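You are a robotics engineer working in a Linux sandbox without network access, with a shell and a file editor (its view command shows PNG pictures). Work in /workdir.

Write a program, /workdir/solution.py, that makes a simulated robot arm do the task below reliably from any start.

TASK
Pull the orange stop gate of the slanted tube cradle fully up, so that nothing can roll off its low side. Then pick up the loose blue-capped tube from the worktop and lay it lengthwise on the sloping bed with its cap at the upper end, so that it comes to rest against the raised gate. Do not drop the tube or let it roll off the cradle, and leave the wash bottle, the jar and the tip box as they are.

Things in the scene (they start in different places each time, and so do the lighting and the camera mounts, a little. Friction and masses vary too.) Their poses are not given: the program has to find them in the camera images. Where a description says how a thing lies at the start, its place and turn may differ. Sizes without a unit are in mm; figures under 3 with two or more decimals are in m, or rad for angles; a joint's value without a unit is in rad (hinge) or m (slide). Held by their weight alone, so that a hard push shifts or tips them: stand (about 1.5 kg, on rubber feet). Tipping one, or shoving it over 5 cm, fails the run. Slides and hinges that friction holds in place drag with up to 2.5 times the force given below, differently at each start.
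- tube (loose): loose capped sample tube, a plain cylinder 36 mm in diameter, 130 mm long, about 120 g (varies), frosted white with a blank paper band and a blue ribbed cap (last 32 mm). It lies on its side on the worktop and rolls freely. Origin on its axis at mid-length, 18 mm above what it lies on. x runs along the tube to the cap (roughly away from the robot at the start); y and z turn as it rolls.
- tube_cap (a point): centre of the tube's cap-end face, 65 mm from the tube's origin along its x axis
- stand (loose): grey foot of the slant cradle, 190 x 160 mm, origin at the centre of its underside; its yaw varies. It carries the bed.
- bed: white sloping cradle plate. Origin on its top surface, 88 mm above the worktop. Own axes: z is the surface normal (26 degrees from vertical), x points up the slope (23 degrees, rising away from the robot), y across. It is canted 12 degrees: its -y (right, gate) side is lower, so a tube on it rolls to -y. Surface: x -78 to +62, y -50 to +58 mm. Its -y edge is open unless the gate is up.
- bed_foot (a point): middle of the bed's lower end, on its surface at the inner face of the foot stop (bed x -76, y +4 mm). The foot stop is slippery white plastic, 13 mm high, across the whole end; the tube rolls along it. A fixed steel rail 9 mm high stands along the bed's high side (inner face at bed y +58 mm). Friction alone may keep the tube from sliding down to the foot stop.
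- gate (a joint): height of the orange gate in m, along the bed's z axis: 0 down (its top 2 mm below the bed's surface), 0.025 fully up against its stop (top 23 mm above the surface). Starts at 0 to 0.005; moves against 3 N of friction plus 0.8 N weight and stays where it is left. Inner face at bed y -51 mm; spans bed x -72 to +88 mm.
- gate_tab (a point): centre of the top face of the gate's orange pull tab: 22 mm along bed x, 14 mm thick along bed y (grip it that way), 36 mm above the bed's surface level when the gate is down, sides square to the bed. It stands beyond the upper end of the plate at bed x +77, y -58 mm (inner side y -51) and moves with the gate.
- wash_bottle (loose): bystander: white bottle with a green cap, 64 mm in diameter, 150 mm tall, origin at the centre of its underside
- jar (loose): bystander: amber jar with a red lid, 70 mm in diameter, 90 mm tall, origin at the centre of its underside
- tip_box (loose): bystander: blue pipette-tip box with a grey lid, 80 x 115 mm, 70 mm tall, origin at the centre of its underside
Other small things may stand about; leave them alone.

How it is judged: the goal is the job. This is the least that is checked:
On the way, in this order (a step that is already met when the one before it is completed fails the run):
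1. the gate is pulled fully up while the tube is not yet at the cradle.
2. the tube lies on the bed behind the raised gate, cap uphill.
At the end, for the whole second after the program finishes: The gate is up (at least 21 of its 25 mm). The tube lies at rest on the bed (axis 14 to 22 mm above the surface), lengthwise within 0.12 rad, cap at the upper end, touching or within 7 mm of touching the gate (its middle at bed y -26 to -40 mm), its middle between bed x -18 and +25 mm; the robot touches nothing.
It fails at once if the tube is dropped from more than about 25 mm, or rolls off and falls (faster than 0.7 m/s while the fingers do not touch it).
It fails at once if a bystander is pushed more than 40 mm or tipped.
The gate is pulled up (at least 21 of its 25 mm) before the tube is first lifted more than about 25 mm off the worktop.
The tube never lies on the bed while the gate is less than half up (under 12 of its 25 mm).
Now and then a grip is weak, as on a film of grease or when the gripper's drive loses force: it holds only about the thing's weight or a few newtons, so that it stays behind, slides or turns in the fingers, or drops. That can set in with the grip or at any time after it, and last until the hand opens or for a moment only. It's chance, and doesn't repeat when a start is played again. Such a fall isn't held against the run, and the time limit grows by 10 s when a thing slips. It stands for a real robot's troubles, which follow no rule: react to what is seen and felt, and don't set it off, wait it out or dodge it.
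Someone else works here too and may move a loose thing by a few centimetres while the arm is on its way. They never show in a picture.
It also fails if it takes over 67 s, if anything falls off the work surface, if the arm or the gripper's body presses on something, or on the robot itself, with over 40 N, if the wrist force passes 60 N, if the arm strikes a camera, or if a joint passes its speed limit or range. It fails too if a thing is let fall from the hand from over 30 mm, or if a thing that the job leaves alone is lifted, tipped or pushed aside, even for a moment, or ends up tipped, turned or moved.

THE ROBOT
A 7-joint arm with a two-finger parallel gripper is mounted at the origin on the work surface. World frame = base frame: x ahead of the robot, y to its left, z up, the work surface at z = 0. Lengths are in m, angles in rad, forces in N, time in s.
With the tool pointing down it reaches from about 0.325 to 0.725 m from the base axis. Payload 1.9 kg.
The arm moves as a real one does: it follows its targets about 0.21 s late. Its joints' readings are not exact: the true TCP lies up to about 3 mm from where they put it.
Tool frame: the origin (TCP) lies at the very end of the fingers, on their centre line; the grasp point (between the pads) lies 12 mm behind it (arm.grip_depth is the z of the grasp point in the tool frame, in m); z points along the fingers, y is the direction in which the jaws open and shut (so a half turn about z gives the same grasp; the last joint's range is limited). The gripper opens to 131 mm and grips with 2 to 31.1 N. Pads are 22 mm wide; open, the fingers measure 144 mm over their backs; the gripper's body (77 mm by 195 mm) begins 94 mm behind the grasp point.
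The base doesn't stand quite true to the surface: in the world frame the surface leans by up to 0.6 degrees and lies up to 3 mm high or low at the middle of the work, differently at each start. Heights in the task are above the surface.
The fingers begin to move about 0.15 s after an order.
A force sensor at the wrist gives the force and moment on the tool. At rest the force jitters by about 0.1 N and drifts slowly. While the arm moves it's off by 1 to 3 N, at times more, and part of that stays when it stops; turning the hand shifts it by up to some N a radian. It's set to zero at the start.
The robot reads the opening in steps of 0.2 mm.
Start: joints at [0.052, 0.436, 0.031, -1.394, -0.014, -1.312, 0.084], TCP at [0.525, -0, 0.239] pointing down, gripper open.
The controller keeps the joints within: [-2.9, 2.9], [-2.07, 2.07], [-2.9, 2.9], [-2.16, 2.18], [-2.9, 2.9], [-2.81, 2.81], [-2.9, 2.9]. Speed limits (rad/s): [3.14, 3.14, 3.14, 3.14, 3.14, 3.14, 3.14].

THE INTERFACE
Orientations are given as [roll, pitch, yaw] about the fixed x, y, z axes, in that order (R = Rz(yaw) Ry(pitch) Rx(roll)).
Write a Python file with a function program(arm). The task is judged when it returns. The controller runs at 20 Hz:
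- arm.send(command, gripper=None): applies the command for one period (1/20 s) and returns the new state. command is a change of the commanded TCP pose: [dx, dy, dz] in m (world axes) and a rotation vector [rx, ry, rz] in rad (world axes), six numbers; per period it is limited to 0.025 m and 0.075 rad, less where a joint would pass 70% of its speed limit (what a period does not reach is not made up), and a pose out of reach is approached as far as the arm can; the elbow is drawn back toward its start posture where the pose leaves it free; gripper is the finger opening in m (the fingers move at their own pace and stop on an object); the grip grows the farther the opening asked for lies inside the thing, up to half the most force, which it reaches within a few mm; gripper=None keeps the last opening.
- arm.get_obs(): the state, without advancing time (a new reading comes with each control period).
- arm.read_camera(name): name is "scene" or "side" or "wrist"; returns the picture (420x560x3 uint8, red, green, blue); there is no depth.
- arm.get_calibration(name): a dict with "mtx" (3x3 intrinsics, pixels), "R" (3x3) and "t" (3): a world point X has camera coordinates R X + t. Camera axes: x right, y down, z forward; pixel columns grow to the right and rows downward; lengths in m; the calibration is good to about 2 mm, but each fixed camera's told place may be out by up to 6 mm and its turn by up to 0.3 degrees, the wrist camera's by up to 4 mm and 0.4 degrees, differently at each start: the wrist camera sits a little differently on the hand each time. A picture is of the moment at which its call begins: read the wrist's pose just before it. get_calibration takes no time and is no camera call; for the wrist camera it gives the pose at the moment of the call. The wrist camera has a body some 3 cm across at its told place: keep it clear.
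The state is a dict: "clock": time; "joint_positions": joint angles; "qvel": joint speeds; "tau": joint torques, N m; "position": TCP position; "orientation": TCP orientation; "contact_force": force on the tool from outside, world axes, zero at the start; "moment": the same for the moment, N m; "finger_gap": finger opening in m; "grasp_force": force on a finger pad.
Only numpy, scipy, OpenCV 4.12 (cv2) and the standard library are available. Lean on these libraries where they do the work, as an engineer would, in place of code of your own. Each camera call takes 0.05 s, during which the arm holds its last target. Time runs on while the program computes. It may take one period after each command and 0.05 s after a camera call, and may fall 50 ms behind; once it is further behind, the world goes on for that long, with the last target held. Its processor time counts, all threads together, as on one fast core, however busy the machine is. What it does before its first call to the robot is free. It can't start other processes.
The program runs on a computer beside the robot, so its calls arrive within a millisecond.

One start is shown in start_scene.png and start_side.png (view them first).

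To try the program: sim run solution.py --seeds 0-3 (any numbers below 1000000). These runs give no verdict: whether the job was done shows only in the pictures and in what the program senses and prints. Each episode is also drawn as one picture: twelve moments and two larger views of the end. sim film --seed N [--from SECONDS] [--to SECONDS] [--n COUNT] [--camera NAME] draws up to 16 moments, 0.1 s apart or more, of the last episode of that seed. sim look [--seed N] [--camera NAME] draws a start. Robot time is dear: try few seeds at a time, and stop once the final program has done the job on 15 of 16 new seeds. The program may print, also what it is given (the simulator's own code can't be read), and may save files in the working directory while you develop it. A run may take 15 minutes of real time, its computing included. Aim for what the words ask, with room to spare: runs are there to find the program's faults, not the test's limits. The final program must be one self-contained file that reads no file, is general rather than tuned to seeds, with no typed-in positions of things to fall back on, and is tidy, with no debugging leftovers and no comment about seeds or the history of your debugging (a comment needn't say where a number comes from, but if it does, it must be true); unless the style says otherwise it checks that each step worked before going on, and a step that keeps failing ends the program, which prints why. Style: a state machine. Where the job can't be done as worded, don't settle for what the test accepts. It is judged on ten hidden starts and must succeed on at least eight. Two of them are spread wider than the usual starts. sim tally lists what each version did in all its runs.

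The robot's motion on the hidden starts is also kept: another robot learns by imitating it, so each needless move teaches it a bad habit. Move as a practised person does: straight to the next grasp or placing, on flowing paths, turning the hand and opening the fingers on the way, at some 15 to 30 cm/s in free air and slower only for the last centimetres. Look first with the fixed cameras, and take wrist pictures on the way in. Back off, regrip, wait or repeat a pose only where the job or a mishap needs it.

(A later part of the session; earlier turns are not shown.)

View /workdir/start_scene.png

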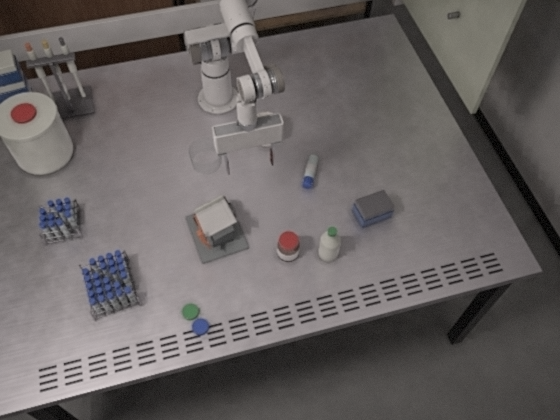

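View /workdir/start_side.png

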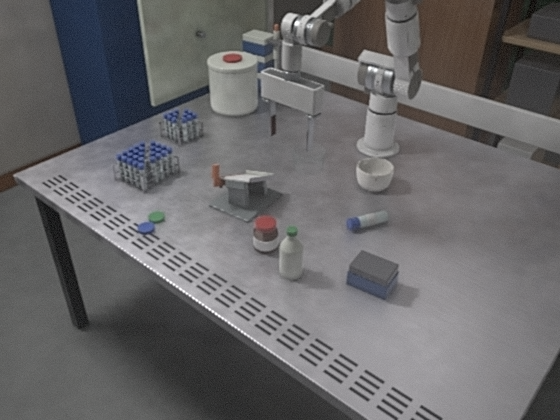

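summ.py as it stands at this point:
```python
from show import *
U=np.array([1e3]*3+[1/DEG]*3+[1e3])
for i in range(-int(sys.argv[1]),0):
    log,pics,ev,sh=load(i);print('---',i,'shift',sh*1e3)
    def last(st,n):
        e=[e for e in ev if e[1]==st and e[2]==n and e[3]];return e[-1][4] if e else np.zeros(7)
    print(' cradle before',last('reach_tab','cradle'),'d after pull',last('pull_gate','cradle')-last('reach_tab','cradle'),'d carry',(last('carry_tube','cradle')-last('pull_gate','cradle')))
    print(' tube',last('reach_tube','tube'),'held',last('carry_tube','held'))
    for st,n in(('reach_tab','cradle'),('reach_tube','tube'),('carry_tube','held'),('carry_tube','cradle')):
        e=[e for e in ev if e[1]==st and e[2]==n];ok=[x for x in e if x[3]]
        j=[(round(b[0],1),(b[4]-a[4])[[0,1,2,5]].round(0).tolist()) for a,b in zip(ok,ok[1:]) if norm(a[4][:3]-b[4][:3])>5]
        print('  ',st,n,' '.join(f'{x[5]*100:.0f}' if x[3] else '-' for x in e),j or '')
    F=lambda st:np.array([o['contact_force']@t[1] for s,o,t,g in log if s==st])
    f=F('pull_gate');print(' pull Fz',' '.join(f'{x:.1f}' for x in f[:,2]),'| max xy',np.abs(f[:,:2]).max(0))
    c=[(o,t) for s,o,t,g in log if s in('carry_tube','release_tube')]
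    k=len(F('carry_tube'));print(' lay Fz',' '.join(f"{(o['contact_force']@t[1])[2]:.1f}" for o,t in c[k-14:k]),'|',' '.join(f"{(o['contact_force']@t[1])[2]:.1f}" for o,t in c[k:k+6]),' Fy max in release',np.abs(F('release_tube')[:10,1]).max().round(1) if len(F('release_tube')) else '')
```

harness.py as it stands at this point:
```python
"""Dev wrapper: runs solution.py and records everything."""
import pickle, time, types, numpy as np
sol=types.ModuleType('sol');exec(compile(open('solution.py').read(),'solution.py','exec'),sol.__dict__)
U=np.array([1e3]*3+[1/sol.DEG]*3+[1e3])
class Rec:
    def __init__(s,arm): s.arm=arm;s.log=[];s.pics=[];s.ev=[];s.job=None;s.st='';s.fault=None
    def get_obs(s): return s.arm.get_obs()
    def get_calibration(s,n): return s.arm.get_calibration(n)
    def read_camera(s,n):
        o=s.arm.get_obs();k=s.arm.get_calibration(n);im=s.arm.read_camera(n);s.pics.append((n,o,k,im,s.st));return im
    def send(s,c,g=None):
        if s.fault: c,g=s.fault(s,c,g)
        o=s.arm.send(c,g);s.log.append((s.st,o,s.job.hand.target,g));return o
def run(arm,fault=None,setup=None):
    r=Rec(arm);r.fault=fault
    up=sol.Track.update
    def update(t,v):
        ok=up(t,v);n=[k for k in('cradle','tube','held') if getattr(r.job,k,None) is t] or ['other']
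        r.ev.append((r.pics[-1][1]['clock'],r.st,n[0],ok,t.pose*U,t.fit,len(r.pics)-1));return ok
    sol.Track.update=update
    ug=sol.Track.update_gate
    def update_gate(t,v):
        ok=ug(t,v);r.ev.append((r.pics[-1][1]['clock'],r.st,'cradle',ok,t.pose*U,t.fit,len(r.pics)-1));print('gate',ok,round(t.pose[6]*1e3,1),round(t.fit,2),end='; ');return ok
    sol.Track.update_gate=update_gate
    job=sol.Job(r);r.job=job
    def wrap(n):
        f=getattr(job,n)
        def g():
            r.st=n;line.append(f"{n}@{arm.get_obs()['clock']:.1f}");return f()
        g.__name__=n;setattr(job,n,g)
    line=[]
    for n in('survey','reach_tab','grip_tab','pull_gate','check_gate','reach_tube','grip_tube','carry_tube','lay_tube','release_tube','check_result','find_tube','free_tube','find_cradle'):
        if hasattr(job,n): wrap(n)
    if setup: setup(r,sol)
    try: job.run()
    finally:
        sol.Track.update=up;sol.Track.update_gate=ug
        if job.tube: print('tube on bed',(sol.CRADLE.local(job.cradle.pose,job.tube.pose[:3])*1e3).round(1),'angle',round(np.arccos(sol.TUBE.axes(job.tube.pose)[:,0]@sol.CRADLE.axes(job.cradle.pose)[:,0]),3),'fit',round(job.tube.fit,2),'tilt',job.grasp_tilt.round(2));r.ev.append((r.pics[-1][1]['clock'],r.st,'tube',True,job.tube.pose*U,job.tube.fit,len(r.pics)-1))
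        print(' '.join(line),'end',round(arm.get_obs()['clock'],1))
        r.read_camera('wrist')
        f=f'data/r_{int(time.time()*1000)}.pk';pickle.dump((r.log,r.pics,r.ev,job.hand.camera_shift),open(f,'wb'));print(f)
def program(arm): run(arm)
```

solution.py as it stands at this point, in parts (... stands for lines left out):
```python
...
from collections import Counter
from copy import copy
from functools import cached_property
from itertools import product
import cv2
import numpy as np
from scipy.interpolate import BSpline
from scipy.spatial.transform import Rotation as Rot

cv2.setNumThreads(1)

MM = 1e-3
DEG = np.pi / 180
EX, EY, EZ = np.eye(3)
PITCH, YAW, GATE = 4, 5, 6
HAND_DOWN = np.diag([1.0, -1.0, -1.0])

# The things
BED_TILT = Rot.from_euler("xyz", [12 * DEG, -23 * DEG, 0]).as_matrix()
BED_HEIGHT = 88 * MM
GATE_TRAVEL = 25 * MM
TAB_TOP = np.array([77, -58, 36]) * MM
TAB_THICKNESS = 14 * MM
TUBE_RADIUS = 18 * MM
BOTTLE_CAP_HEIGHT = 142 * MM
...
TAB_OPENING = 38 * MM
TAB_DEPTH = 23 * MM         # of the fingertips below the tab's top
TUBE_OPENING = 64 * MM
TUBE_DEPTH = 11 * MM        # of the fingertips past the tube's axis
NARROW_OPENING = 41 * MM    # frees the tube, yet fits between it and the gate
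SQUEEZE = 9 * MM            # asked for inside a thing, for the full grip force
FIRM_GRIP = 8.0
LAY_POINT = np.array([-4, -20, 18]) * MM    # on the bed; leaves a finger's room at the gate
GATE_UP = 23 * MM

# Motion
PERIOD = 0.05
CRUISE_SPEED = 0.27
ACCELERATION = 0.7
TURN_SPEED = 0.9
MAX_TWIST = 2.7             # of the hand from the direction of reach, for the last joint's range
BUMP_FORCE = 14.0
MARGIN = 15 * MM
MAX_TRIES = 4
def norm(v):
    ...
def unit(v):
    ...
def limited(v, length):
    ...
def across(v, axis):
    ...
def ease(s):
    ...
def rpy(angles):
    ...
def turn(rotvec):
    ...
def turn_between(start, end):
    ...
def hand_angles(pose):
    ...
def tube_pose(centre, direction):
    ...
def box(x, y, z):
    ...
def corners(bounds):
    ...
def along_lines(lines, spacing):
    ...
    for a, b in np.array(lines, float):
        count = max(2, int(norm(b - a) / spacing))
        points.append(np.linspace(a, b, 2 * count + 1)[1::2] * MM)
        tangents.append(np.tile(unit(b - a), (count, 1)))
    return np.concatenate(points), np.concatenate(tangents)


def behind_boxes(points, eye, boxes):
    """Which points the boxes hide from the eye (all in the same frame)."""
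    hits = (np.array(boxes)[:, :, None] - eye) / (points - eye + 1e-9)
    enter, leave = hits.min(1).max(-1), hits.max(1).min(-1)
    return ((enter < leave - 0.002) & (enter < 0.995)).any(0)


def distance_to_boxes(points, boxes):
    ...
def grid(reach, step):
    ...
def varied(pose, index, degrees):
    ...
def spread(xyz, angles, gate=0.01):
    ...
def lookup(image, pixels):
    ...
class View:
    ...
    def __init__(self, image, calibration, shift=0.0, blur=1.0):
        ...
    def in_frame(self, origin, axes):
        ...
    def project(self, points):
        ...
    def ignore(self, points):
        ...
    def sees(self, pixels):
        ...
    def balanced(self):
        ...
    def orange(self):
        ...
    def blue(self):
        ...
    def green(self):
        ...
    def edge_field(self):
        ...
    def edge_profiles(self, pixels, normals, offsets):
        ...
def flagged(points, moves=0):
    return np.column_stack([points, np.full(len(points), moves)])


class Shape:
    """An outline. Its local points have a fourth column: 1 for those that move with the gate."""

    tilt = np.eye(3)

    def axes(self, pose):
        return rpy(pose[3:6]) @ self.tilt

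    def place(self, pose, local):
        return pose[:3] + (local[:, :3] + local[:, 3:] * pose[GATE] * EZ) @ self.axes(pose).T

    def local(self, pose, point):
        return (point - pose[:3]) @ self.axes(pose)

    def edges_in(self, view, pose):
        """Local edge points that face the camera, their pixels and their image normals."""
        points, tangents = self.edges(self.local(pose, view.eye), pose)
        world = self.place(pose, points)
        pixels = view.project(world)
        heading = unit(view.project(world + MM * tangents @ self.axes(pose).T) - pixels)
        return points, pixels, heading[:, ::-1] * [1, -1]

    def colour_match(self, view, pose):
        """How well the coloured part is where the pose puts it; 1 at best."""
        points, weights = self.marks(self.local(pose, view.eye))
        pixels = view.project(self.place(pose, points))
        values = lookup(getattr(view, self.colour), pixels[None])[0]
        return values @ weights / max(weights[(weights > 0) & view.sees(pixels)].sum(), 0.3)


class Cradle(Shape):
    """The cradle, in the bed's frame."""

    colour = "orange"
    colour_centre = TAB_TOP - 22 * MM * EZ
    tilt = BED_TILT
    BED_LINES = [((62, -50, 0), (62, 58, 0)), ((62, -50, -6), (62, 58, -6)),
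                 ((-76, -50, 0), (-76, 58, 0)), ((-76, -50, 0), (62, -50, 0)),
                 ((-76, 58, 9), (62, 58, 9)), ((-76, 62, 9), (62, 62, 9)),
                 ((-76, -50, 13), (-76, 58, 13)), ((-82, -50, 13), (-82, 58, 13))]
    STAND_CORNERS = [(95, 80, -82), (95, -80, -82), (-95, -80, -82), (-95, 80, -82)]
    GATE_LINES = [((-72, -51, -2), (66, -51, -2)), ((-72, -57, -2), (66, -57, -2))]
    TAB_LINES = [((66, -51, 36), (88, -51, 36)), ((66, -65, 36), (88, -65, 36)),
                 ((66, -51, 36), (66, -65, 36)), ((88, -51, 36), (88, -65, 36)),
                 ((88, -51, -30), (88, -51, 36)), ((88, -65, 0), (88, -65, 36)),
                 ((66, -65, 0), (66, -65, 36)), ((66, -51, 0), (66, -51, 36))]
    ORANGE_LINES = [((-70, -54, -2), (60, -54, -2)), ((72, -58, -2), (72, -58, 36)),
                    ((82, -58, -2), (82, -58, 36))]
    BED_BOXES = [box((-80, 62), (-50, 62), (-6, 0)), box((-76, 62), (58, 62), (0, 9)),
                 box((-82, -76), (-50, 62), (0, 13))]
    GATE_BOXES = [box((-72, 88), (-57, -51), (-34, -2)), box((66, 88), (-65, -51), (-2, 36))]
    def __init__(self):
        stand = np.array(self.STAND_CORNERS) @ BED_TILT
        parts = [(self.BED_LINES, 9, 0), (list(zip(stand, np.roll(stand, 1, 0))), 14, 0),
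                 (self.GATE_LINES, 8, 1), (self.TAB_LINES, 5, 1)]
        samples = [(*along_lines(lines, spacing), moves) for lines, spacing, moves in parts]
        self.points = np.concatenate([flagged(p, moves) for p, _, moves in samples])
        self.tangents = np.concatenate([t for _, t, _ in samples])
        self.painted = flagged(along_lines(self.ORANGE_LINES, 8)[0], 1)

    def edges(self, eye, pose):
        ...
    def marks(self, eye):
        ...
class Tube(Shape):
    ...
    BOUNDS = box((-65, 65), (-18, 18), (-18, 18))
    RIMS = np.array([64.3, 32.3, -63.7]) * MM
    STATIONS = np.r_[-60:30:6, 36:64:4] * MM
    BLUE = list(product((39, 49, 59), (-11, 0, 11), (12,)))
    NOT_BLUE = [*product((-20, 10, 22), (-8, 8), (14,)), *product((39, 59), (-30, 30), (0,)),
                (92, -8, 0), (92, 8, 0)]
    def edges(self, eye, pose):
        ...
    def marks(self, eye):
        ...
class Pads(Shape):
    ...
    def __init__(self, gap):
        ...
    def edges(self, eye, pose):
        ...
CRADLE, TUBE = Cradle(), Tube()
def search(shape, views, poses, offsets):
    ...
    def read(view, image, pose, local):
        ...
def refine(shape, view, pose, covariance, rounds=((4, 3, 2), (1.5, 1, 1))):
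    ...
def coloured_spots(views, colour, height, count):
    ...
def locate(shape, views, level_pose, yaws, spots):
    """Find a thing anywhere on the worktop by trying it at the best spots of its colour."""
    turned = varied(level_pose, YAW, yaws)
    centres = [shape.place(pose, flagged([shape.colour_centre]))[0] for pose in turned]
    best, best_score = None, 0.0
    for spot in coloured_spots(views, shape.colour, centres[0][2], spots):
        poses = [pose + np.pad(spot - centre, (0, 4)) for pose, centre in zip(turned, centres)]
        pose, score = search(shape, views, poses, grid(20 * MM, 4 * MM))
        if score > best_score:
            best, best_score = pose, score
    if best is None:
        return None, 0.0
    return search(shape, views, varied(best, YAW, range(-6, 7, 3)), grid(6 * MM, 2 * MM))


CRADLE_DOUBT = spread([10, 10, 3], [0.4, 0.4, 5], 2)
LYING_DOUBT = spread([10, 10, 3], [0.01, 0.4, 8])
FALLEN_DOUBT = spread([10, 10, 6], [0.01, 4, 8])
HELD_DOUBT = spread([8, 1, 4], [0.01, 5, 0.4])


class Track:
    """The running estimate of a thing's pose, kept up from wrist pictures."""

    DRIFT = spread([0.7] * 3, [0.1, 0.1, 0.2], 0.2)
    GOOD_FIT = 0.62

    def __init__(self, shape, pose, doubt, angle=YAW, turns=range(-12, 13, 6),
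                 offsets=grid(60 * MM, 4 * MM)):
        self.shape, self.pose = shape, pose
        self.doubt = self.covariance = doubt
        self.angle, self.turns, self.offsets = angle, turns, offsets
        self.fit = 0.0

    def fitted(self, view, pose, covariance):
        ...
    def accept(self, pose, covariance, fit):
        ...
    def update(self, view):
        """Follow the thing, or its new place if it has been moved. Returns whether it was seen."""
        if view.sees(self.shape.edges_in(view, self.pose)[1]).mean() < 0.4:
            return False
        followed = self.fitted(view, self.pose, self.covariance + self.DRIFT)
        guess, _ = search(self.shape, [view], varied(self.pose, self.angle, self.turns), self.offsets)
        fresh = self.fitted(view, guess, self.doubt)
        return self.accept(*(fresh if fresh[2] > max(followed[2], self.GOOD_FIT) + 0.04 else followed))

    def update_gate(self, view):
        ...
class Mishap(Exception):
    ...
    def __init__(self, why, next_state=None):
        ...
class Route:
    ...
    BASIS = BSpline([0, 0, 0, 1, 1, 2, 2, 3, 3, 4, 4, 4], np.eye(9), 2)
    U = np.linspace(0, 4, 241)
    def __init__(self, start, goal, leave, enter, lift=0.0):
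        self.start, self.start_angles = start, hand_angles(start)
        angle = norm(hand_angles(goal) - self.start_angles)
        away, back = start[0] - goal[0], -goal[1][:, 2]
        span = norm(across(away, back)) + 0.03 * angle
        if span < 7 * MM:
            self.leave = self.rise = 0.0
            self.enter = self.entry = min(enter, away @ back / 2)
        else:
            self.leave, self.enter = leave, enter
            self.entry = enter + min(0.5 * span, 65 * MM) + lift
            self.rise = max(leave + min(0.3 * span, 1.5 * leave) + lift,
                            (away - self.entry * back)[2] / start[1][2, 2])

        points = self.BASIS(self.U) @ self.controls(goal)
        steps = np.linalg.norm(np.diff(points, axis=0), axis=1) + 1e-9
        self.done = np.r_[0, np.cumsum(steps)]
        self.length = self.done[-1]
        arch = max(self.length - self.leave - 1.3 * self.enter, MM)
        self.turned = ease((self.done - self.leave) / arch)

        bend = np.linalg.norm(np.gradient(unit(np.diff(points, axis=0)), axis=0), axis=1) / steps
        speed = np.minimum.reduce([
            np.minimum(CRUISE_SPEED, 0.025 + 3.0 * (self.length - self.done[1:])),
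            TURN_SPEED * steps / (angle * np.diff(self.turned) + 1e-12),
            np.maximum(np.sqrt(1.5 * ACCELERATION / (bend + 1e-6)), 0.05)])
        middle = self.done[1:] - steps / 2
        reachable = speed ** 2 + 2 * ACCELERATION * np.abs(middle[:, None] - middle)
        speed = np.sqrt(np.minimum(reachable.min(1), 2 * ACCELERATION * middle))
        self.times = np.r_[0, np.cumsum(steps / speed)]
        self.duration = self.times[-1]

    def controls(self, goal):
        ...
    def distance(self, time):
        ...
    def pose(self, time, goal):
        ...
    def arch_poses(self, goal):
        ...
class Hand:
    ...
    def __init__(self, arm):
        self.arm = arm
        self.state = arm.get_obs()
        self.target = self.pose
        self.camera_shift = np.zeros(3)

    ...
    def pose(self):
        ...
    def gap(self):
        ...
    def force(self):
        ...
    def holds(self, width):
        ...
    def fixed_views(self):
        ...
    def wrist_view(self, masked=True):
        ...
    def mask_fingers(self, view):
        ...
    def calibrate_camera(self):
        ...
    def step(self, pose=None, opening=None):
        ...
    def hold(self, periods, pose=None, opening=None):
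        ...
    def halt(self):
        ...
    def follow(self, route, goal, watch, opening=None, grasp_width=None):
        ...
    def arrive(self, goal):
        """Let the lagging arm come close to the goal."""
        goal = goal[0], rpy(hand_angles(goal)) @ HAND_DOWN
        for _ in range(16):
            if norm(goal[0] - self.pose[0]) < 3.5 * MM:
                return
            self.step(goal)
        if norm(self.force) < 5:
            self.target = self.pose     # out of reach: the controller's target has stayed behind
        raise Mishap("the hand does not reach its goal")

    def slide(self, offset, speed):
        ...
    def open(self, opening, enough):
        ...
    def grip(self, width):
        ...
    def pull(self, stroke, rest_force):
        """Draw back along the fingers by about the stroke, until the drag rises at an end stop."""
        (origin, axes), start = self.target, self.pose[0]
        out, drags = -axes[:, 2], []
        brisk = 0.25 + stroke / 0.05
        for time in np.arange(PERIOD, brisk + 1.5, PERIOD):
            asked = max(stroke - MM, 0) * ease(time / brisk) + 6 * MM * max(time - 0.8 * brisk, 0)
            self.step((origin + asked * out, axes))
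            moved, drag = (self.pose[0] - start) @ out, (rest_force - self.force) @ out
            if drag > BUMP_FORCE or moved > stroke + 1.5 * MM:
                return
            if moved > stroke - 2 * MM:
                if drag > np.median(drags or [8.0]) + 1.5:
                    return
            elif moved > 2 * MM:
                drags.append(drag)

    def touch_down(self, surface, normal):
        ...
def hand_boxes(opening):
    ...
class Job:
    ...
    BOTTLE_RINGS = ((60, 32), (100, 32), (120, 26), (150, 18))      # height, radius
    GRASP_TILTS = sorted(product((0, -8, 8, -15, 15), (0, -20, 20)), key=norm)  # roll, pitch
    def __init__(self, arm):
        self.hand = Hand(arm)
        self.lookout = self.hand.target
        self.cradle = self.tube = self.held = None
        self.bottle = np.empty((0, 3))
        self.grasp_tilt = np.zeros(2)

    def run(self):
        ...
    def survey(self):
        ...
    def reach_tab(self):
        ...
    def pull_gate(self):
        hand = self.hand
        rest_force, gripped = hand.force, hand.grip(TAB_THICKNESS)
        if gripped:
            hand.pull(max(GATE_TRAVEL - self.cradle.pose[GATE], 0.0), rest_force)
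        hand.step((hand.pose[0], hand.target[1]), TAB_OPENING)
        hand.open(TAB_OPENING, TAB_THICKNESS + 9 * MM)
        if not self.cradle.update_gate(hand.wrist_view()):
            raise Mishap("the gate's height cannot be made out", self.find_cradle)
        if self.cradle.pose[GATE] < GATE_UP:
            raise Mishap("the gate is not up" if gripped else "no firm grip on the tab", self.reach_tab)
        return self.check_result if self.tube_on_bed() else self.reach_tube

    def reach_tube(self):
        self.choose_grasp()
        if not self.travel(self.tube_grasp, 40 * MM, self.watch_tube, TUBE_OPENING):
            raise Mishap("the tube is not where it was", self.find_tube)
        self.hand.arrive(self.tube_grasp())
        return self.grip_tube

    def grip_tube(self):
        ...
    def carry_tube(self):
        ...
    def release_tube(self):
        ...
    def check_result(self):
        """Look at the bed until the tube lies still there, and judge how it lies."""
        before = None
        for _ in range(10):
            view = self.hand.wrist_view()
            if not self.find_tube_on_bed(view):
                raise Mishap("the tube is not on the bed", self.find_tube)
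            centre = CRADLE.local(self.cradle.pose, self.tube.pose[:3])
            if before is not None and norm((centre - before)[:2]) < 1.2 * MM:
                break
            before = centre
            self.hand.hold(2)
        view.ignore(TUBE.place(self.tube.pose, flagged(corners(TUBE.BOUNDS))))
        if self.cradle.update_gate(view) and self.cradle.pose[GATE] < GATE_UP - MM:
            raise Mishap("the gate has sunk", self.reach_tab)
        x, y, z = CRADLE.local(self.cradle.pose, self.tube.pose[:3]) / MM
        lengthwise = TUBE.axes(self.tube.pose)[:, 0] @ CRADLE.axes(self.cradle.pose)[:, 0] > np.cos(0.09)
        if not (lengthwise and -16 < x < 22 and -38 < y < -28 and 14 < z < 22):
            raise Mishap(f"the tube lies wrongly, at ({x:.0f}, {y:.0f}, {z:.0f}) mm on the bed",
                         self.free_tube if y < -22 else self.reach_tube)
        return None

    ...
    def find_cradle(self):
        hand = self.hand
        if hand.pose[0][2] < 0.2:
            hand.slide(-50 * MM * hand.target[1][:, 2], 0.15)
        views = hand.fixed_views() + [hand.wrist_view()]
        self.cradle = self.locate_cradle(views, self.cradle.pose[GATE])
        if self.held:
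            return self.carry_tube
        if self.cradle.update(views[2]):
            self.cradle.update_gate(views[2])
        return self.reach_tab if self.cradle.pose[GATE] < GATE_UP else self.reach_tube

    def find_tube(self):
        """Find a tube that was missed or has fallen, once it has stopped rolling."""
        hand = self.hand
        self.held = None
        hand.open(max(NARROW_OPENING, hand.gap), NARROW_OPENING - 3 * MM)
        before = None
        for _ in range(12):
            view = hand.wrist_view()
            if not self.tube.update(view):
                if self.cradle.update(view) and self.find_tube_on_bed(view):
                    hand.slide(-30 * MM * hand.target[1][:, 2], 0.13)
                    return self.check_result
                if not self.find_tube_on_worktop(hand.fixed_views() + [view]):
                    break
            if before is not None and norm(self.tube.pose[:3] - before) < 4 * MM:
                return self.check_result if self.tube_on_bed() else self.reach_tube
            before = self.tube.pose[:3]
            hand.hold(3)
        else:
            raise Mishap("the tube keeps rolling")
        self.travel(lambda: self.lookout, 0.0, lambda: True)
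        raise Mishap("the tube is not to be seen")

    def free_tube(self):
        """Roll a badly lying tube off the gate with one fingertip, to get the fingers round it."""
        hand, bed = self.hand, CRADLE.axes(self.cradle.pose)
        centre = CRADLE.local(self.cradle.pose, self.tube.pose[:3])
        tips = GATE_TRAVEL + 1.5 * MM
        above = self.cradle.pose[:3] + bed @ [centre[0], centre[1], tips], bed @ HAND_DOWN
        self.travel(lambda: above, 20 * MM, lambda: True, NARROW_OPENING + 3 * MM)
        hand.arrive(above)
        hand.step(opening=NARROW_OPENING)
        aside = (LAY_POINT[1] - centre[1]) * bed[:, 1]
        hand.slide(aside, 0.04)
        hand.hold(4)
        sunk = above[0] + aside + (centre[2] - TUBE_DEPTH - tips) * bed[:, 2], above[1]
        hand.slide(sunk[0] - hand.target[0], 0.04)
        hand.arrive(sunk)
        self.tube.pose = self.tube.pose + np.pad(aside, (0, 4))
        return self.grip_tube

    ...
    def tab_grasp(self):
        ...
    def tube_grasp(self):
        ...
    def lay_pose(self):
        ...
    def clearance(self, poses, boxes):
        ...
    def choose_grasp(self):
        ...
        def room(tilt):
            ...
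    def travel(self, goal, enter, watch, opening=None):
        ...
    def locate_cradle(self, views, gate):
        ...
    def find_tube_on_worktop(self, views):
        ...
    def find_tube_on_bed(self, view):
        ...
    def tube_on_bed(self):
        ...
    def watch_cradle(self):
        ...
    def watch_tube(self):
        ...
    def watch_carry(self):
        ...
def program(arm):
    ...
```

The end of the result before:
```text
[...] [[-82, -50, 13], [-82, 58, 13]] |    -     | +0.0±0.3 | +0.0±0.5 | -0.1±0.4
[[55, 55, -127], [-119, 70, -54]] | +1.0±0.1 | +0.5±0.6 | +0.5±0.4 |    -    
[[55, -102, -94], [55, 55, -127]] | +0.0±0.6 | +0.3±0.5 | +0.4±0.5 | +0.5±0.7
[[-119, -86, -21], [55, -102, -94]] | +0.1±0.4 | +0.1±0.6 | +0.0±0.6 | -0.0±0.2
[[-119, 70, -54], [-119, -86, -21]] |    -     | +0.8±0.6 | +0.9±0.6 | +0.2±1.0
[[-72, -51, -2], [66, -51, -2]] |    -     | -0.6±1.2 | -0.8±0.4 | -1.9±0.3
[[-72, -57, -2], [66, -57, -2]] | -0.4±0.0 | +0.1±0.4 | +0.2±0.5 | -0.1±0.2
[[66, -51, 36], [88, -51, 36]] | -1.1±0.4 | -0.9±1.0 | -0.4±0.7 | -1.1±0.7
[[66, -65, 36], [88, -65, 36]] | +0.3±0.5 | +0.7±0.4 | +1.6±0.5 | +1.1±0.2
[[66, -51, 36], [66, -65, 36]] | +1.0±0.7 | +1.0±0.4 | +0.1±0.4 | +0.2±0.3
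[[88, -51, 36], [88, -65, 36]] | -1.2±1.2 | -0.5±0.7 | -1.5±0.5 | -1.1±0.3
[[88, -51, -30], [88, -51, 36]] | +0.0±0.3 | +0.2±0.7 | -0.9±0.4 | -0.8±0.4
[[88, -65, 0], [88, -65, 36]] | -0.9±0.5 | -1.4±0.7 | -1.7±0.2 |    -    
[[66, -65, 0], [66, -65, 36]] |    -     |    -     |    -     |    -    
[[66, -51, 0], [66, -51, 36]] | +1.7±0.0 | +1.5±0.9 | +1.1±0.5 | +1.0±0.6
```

```bash
cd /workdir; python3 - <<'E'
s=open('solution.py').read()
def rep(a,b):
    global s
    assert s.count(a)==1,a
    s=s.replace(a,b)
a=s.index('    TAB_LINES');b=s.index('    ORANGE_LINES')
s=s[:a]+'''    TAB_CORNERS = [(66.5, -51.3), (87.5, -51.3), (87.5, -64.5), (66.5, -64.5)]     # bevelled
'''+s[b:]
rep('''        parts = [(self.BED_LINES, 9, 0), (list(zip(stand, np.roll(stand, 1, 0))), 14, 0),
                 (self.GATE_LINES, 8, 1), (self.TAB_LINES, 5, 1)]''','''        tab_top = [(x, y, 36) for x, y in self.TAB_CORNERS]
        tab_sides = [((x, y, 0), (x, y, 36)) for x, y in self.TAB_CORNERS]
        parts = [(self.BED_LINES, 9, 0), (ring(stand), 14, 0),
                 (self.GATE_LINES, 8, 1), (ring(tab_top) + tab_sides, 5, 1)]''')
rep('''def behind_boxes''','''def ring(points):
    return list(zip(points, np.roll(points, 1, axis=0)))


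def behind_boxes''')
rep('''HAND_DOWN = np.diag([1.0, -1.0, -1.0])
''','''HAND_DOWN = np.diag([1.0, -1.0, -1.0])
START_POSE = np.array([0.525, 0.0, 0.239]), HAND_DOWN
''')
rep('''        self.target = self.pose
        self.camera_shift''','''        # The first reading includes the servos' sag, so it is not quite the commanded pose.
        self.target = START_POSE if norm(self.pose[0] - START_POSE[0]) < 8 * MM else self.pose
        self.camera_shift''')
rep("        self.lookout = self.hand.target\n","")
rep("self.lookout","START_POSE")
rep('''        if view.sees(self.shape.edges_in(view, self.pose)[1]).mean() < 0.4:
            return False
        followed = self.fitted(view, self.pose, self.covariance + self.DRIFT)
        guess, _ = search(self.shape, [view], varied(self.pose, self.angle, self.turns), self.offsets)
        fresh = self.fitted(view, guess, self.doubt)
        return self.accept(*(fresh if fresh[2] > max(followed[2], self.GOOD_FIT) + 0.04 else followed))
''','''        if self.shape.share_in(view, self.pose) < 0.35:
            return False
        followed = self.fitted(view, self.pose, self.covariance + self.drift)
        guess, _ = search(self.shape, [view], varied(self.pose, self.angle, self.turns), self.offsets)
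        fresh = self.fitted(view, guess, self.doubt)
        moved = fresh[2] > max(followed[2], self.GOOD_FIT) + 0.05
        return self.accept(*(fresh if moved and self.shape.share_in(view, fresh[0]) > 0.5 else followed))
''')
rep('''    def colour_match(self''','''    def share_in(self, view, pose):
        """The share in sight of the outline or of the coloured part, whichever is less."""
        marks, weights = self.marks(self.local(pose, view.eye))
        coloured = view.project(self.place(pose, marks[weights > 0]))
        return min(view.sees(self.edges_in(view, pose)[1]).mean(), 1.3 * view.sees(coloured).mean())

    def colour_match(self''')
rep("    DRIFT = spread([0.7] * 3, [0.1, 0.1, 0.2], 0.2)\n","")
rep("        self.angle, self.turns, self.offsets","        self.drift = doubt * 0.1 ** 2 + spread([0, 0, 0.6], [0.08] * 3)\n        self.angle, self.turns, self.offsets")
rep('''until the drag rises at an end stop."""''','''until the drag rises at an end stop.

        Returns whether the fingers were still pulling hard at the end.
        """''')
rep('''            if drag > BUMP_FORCE or moved > stroke + 1.5 * MM:
                return
            if moved > stroke - 2 * MM:
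                if drag > np.median(drags or [8.0]) + 1.5:
                    return
            elif moved > 2 * MM:
                drags.append(drag)
''','''            stopped = moved > stroke - 2 * MM and drag > np.median(drags or [7.0]) + 1.2
            if stopped or drag > BUMP_FORCE or moved > stroke + 3.5 * MM:
                break
            if 2 * MM < moved <= stroke - 2 * MM:
                drags.append(drag)
        return drag > 3.0
''')
rep("GATE_UP = 23 * MM","GATE_UP = 22 * MM           # as measured in a picture")
a=s.index('        rest_force, gripped =');b=s.index('    def reach_tube')
s=s[:a]+'''        rest_force, stroke = hand.force, max(GATE_TRAVEL - self.cradle.pose[GATE], 0.0)
        pulled = hand.grip(TAB_THICKNESS) and hand.pull(stroke, rest_force)
        hand.step((hand.pose[0], hand.target[1]), TAB_OPENING)
        hand.open(TAB_OPENING, TAB_THICKNESS + 9 * MM)
        if not self.cradle.update_gate(hand.wrist_view()):
            raise Mishap("the gate's height cannot be made out", self.find_cradle)
        if self.cradle.pose[GATE] < (GATE_UP if pulled else GATE_TRAVEL - MM):
            raise Mishap("the gate is not up" if pulled else "no firm grip on the tab", self.reach_tab)
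        return self.return_to_bed if self.tube_on_bed() else self.reach_tube

'''+s[b:]
rep("self.cradle.pose[GATE] < GATE_UP - MM","self.cradle.pose[GATE] < GATE_UP - 0.5 * MM")
rep('''                    hand.slide(-30 * MM * hand.target[1][:, 2], 0.13)
                    return self.check_result''','''                    return self.return_to_bed''')
rep("return self.check_result if self.tube_on_bed() else self.reach_tube","return self.return_to_bed if self.tube_on_bed() else self.reach_tube")
rep('''    def free_tube(self):''','''    def return_to_bed(self):
        """Go to where the whole bed is in view."""
        bed = CRADLE.axes(self.cradle.pose)
        above = self.cradle.pose[:3] + bed @ (LAY_POINT + 60 * MM * EZ), bed @ HAND_DOWN
        self.travel(lambda: above, 0.0, lambda: self.watch_cradle() or True)
        self.hand.arrive(above)
        return self.check_result

    def free_tube(self):''')
rep("self.enter = self.entry = min(enter, away @ back / 2)","self.enter = self.entry = np.clip(away @ back / 2, 0, enter)")
rep("return self.reach_tab if self.cradle.pose[GATE] < GATE_UP else self.reach_tube","""if self.cradle.pose[GATE] < GATE_UP:
            return self.reach_tab
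        return self.return_to_bed if self.tube_on_bed() else self.reach_tube""")
open('solution.py','w').write(s)
h=open('harness.py').read()
h=h.replace("'free_tube',","'free_tube','return_to_bed',")
open('harness.py','w').write(h)
E
python3 bundle.py | grep -E "pull_gate|check_res|^\[\[" | head -40 || true
sim run harness.py --seeds 20-25 | grep -v drawn; python3 summ.py 6
```

```text
seed 20: ran (13.71 s, 0.16 s of it while the program computed)
  peaks (forces smoothed over 0.04 s; joint_speed as a share of its limit): {'wrist_N': 10.07, 'joint_speed': 0.42}; upsets: ['tube was moved 26 mm at 5.8 s']
  printed:
    gate True 23.0 0.91; gate True 24.4 0.87; Done: the tube rests against the raised gate, cap uphill.
    tube on bed [-11.1 -33.4  15.5] angle 0.003 fit 0.88 tilt [0. 0.]
    survey@0.0 reach_tab@0.3 pull_gate@2.4 reach_tube@4.2 grip_tube@7.4 carry_tube@7.8 release_tube@11.1 check_result@12.2 end 12.4
    data/r_1799222482368.pk
seed 21: ran (12.85 s, 0.2 s of it while the program computed)
  peaks (forces smoothed over 0.04 s; joint_speed as a share of its limit): {'wrist_N': 8.63, 'joint_speed': 0.24}
  printed:
    gate True 24.9 0.79; gate True 24.8 0.84; Done: the tube rests against the raised gate, cap uphill.
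    tube on bed [-11.1 -34.   14.9] angle 0.002 fit 0.88 tilt [0. 0.]
    survey@0.0 reach_tab@0.3 pull_gate@2.4 reach_tube@4.2 grip_tube@6.9 carry_tube@7.3 release_tube@10.2 check_result@11.3 end 11.5
    data/r_1799222480225.pk
seed 22: ran (16.15 s, 0.15 s of it while the program computed)
  peaks (forces smoothed over 0.04 s; joint_speed as a share of its limit): {'wrist_N': 14.19, 'joint_speed': 0.57}
  printed:
    reach_tab: the hand does not reach its goal; trying again.
    gate True 23.1 0.79; reach_tube: the hand does not reach its goal; trying again.
    gate True 25.3 0.86; Done: the tube rests against the raised gate, cap uphill.
    tube on bed [-11.2 -34.4  14.9] angle 0.01 fit 0.87 tilt [0. 0.]
    survey@0.0 reach_tab@0.3 reach_tab@2.9 pull_gate@3.1 reach_tube@4.9 reach_tube@8.8 grip_tube@10.1 carry_tube@10.5 release_tube@13.6 check_result@14.6 end 14.8
    data/r_1799222484327.pk
seed 23: ran (13.85 s, 0.2 s of it while the program computed)
  peaks (forces smoothed over 0.04 s; joint_speed as a share of its limit): {'wrist_N': 9.03, 'joint_speed': 0.21}; upsets: ['tube was moved 27 mm at 5.9 s']
  printed:
    gate True 22.9 0.81; gate True 24.8 0.83; Done: the tube rests against the raised gate, cap uphill.
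    tube on bed [-10.9 -34.1  14.2] angle 0.0 fit 0.88 tilt [0. 0.]
    survey@0.0 reach_tab@0.3 pull_gate@2.5 reach_tube@4.4 grip_tube@7.5 carry_tube@8.0 release_tube@11.2 check_result@12.3 end 12.5
    data/r_1799222482589.pk
seed 24: ran (24.56 s, 0.11 s of it while the program computed)
  peaks (forces smoothed over 0.04 s; joint_speed as a share of its limit): {'wrist_N': 11.98, 'joint_speed': 0.33}; upsets: ['tube was moved 35 mm at 0.7 s']
  printed:
    gate True 25.2 0.83; gate True 23.7 0.86; check_result: the tube lies wrongly, at (-13, -34, 11) mm on the bed; trying again.
    gate True 23.2 0.84; check_result: the tube lies wrongly, at (-12, -34, 12) mm on the bed; trying again.
    gate True 23.9 0.86; Done: the tube rests against the raised gate, cap uphill.
    tube on bed [-10.3 -33.5  16.6] angle 0.013 fit 0.91 tilt [0. 0.]
    survey@0.0 reach_tab@0.3 pull_gate@2.2 reach_tube@4.0 grip_tube@6.7 carry_tube@7.1 release_tube@9.9 check_result@11.0 free_tube@11.2 grip_tube@14.1 carry_tube@14.4 release_tube@15.9 check_result@17.0 free_tube@17.2 grip_tube@20.0 carry_tube@20.3 release_tube@22.0 check_result@23.0 end 23.2
    data/r_1799222506698.pk
seed 25: ran (16.86 s, 0.16 s of it while the program computed)
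  peaks (forces smoothed over 0.04 s; joint_speed as a share of its limit): {'wrist_N': 11.14, 'joint_speed': 0.58}
  printed:
    gate True 21.1 0.78; pull_gate: the gate is not up; trying again.
    gate True 23.6 0.81; reach_tube: the hand does not reach its goal; trying again.
    gate True 25.8 0.81; Done: the tube rests against the raised gate, cap uphill.
    tube on bed [-10.6 -34.3  15.9] angle 0.004 fit 0.88 tilt [0. 0.]
    survey@0.0 reach_tab@0.3 pull_gate@2.3 reach_tab@4.2 pull_gate@4.5 reach_tube@5.8 reach_tube@9.6 grip_tube@10.9 carry_tube@11.3 release_tube@14.3 check_result@15.3 end 15.5
    data/r_1799222500522.pk
6 run
--- -6 shift [-2.8 -1.4  1.7]
 cradle before [ 590.6 -137.5   90.4   -0.7    0.6  -16.3    1.9] d after pull [-1.6  0.1 -0.2  0.1 -0.1 -0.1 23. ] d carry [-0.2  0.1  0.4  0.1 -0.   0.1  0. ]
 tube [582.3 150.5  16.6   0.    0.3  20.8   0. ] held [  0.5   0.7 -11.9   0.    0.5  -0.    0. ]
   reach_tab cradle 81 81 81 79 79 85 81 
   reach_tube tube - - 82 86 86 89 85 87 78 81 
   carry_tube held 88 83 83 78 78 75 78 80 83 89 
   carry_tube cradle - - - - - - 84 82 78 78 
 pull Fz -0.8 -0.5 -0.0 -0.4 -0.3 -0.4 -1.3 -2.3 -3.0 -3.6 -3.7 -1.7 1.5 4.9 5.4 5.1 5.0 5.4 4.8 5.2 4.9 5.1 5.1 4.9 4.9 4.8 4.8 4.8 5.9 6.5 8.1 8.1 7.4 -1.4 -1.4 | max xy [2.6 1.3]
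 lay Fz 1.1 1.8 1.5 1.7 1.0 1.7 2.0 1.3 1.4 1.1 0.7 0.6 0.7 -0.3 | -2.1 -3.2 -4.7 0.2 0.0 0.2  Fy max in release 0.9
--- -5 shift [-1.8 -1.1  1.1]
 cradle before [ 476.2 -193.6   90.5   -0.4   -0.     1.     1.6] d after pull [-2.  -0.8 -0.2 -0.   0.1 -0.2 21.4] d carry [ 0.4  0.4 -0.5 -0.1  0.   0.1  1.8]
 tube [395.1 237.2  14.6  -0.    0.3  10.    0. ] held [  2.4   0.5 -13.9   0.    3.4  -0.5   0. ]
   reach_tab cradle 91 91 90 87 85 81 85 89 
   reach_tube tube - - - - 93 89 90 90 87 76 81 80 [(5.9, [-22.0, 17.0, -2.0, 0.0])]
   carry_tube held 84 84 72 71 77 79 70 78 80 75 75 77 
   carry_tube cradle - - - - - - - - 87 90 86 82 
 pull Fz -0.6 -0.7 -0.6 -0.7 -0.5 -0.4 -1.1 -2.1 -2.6 -3.1 -3.3 -1.8 1.1 4.9 6.0 5.5 5.5 5.6 5.9 5.8 5.3 5.9 5.9 5.6 5.5 5.8 5.6 5.2 5.5 5.0 7.5 7.8 8.6 8.7 -0.2 -1.1 | max xy [5.1 1.6]
 lay Fz -0.9 -1.4 0.0 1.1 0.3 1.2 0.7 0.9 0.4 0.7 1.2 1.1 0.6 -0.8 | -1.7 -2.7 -2.6 -0.7 -0.8 -0.9  Fy max in release 1.2
--- -4 shift [-0.4 -1.5  4. ]
 cradle before [ 584.8 -210.3   92.5   -0.6   -0.1  -15.6    2.1] d after pull [-1.9  0.2  0.2 -0.  -0.  -0.5 20.8] d carry [-0.3  0.1 -0.4  0.  -0.1 -0.   1.3]
 tube [595.5 216.6  17.2   0.    0.1  38.4   0. ] held [  0.2   0.3 -13.4  -0.   -0.7   0.2   0. ]
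   reach_tab cradle - 86 86 85 82 83 85 87 
   reach_tube tube - - - - - 81 85 86 86 85 77 84 [(6.1, [21.0, 16.0, 1.0, 0.0])]
   carry_tube held 88 83 77 79 78 78 82 78 82 85 85 
   carry_tube cradle - - - - - - - - 85 83 78 
 pull Fz -1.1 -1.1 -1.5 -1.6 -1.4 -1.5 -2.5 -3.5 -4.5 -5.3 -5.1 -3.4 -0.6 3.4 4.4 4.8 4.8 5.3 5.4 4.9 4.4 4.1 4.5 4.3 4.5 4.5 4.5 4.8 4.4 4.3 5.8 7.2 7.2 6.9 -0.3 -2.3 | max xy [2.9 1.8]
 lay Fz 0.7 1.1 0.4 -0.2 0.9 0.4 0.3 0.5 -0.4 -0.2 0.1 -0.2 -0.9 -2.3 | -4.8 -7.5 -9.4 -1.1 -1.7 -1.4  Fy max in release 1.3
--- -3 shift [-0.2 -1.9 -0.6]
 cradle before [ 474.4 -141.6   87.    -0.3    0.1    6.3    1.4] d after pull [-1.5 -1.2 -0.1  0.1 -0.   0.  21.7] d carry [-0.3  0.3  0.7 -0.1  0.1  0.1  1.4]
 tube [573.  249.6  13.4  -0.   -0.  -38.2   0. ] held [  0.3   0.4 -11.3   0.    0.4   0.1   0. ]
   reach_tab cradle 84 86 84 85 86 80 83 
   reach_tube tube - - 90 87 87 89 89 89 91 86 85 82 83 87 86 82 
   carry_tube held 89 84 86 78 78 80 79 80 79 85 86 
   carry_tube cradle - - - - - - - 84 83 84 83 
 pull Fz 0.6 0.7 0.7 0.6 0.7 0.4 0.3 0.0 -0.3 -0.4 -0.4 0.2 3.6 7.4 8.5 8.1 7.8 8.4 7.7 7.8 7.8 8.3 7.9 7.9 8.0 8.2 8.0 8.1 9.2 9.7 10.2 9.9 -0.1 -0.8 | max xy [4.8 2.3]
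 lay Fz 0.8 0.7 -0.0 0.8 2.4 1.5 2.0 2.3 0.6 1.2 0.6 0.1 1.4 -1.9 | -6.4 -13.1 -15.6 0.7 -1.0 0.1  Fy max in release 3.3
--- -2 shift [0.1 1.3 0.7]
 cradle before [ 482.  -157.6   90.3   -0.1    0.2   -5.3   -0.8] d after pull [-5.1 -2.5  0.  -0.   0.  -0.6 24.4] d carry [-0.7  0.3 -0.1 -0.1 -0.   0.2  1. ]
 tube [374.8 199.   16.6   0.    0.4 -33.9   0. ] held [  1.1   0.5 -11.9   0.    2.1  -0.2   0. ]
   reach_tab cradle - 87 86 84 83 82 79 
   reach_tube tube - - - 86 86 87 89 88 88 84 85 84 84 84 86 
   carry_tube held 87 85 76 81 77 82 77 78 84 86 85 
   carry_tube cradle - - - - - - - 87 86 78 81 
 pull Fz 0.2 -0.3 -0.2 -0.0 -0.2 0.1 -1.4 -2.8 -3.2 -3.9 -3.9 -2.2 1.0 5.9 8.0 8.0 7.7 7.7 8.1 8.0 7.4 8.0 8.1 7.9 8.2 7.2 7.7 7.9 7.6 7.7 8.6 8.8 9.7 10.3 10.3 10.0 0.5 -2.0 0.1 0.0 -0.2 -0.1 -0.4 0.2 -1.3 -2.6 -2.1 -2.8 -2.8 -2.9 -2.6 -0.9 1.5 3.9 5.3 6.9 7.5 8.9 8.8 8.9 9.0 8.0 0.1 -0.7 | max xy [5.5 2.5]
 lay Fz 0.0 -0.2 0.7 0.4 1.0 0.6 1.3 1.4 1.4 1.7 1.2 1.1 1.3 -0.3 | -1.3 -1.9 -1.9 -0.3 -0.1 -0.3  Fy max in release 0.8
--- -1 shift [-4.6  1.7 -0.9]
 cradle before [ 605.  -120.6   87.7    0.3   -0.2    0.3    1.6] d after pull [-1.9 -0.1  0.   0.  -0.  -0.  23.6] d carry [-0.8  0.1 -0.2  0.3 -0.5 -0.  -1.2]
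 tube [539.3 115.8  16.    0.   -0.3   7.    0. ] held [  1.5   0.5 -13.5   0.   -0.2  -0.1   0. ]
   reach_tab cradle 82 82 79 77 79 86 86 
   reach_tube tube - - 84 81 85 86 88 81 79 80 
   carry_tube held 85 78 74 72 75 78 79 81 81 76 83 87 84 79 83 85 86 
   carry_tube cradle - - - - - 81 83 82 78 76 80 83 80 78 80 81 80 
 pull Fz 0.1 -0.1 -0.1 0.2 0.2 0.1 0.1 -0.3 -0.5 -0.8 -0.9 -0.2 2.4 5.9 6.4 6.8 6.7 7.0 6.2 5.8 6.4 6.4 6.0 6.2 5.6 6.5 6.3 6.2 6.5 8.1 8.9 8.9 8.5 0.5 -0.2 | max xy [4.5 2. ]
 lay Fz 2.1 2.0 1.3 1.3 1.0 0.2 -1.2 -2.5 -4.4 -8.9 -9.9 -10.6 -9.6 -5.2 | 2.3 1.5 0.7 -0.5 -0.7 0.4  Fy max in release 1.5
Traceback (most recent call last):
  File "/workdir/bundle.py", line 17, in <module>
    lines=[(l,0) for l in C.BED_LINES]+[(l,0) for l in zip(stand,np.roll(stand,1,0))]+[(l,1) for l in C.GATE_LINES+C.TAB_LINES]
                                                                                                                   ^^^^^^^^^^^
AttributeError: 'Cradle' object has no attribute 'TAB_LINES'. Did you mean: 'BED_LINES'?
```

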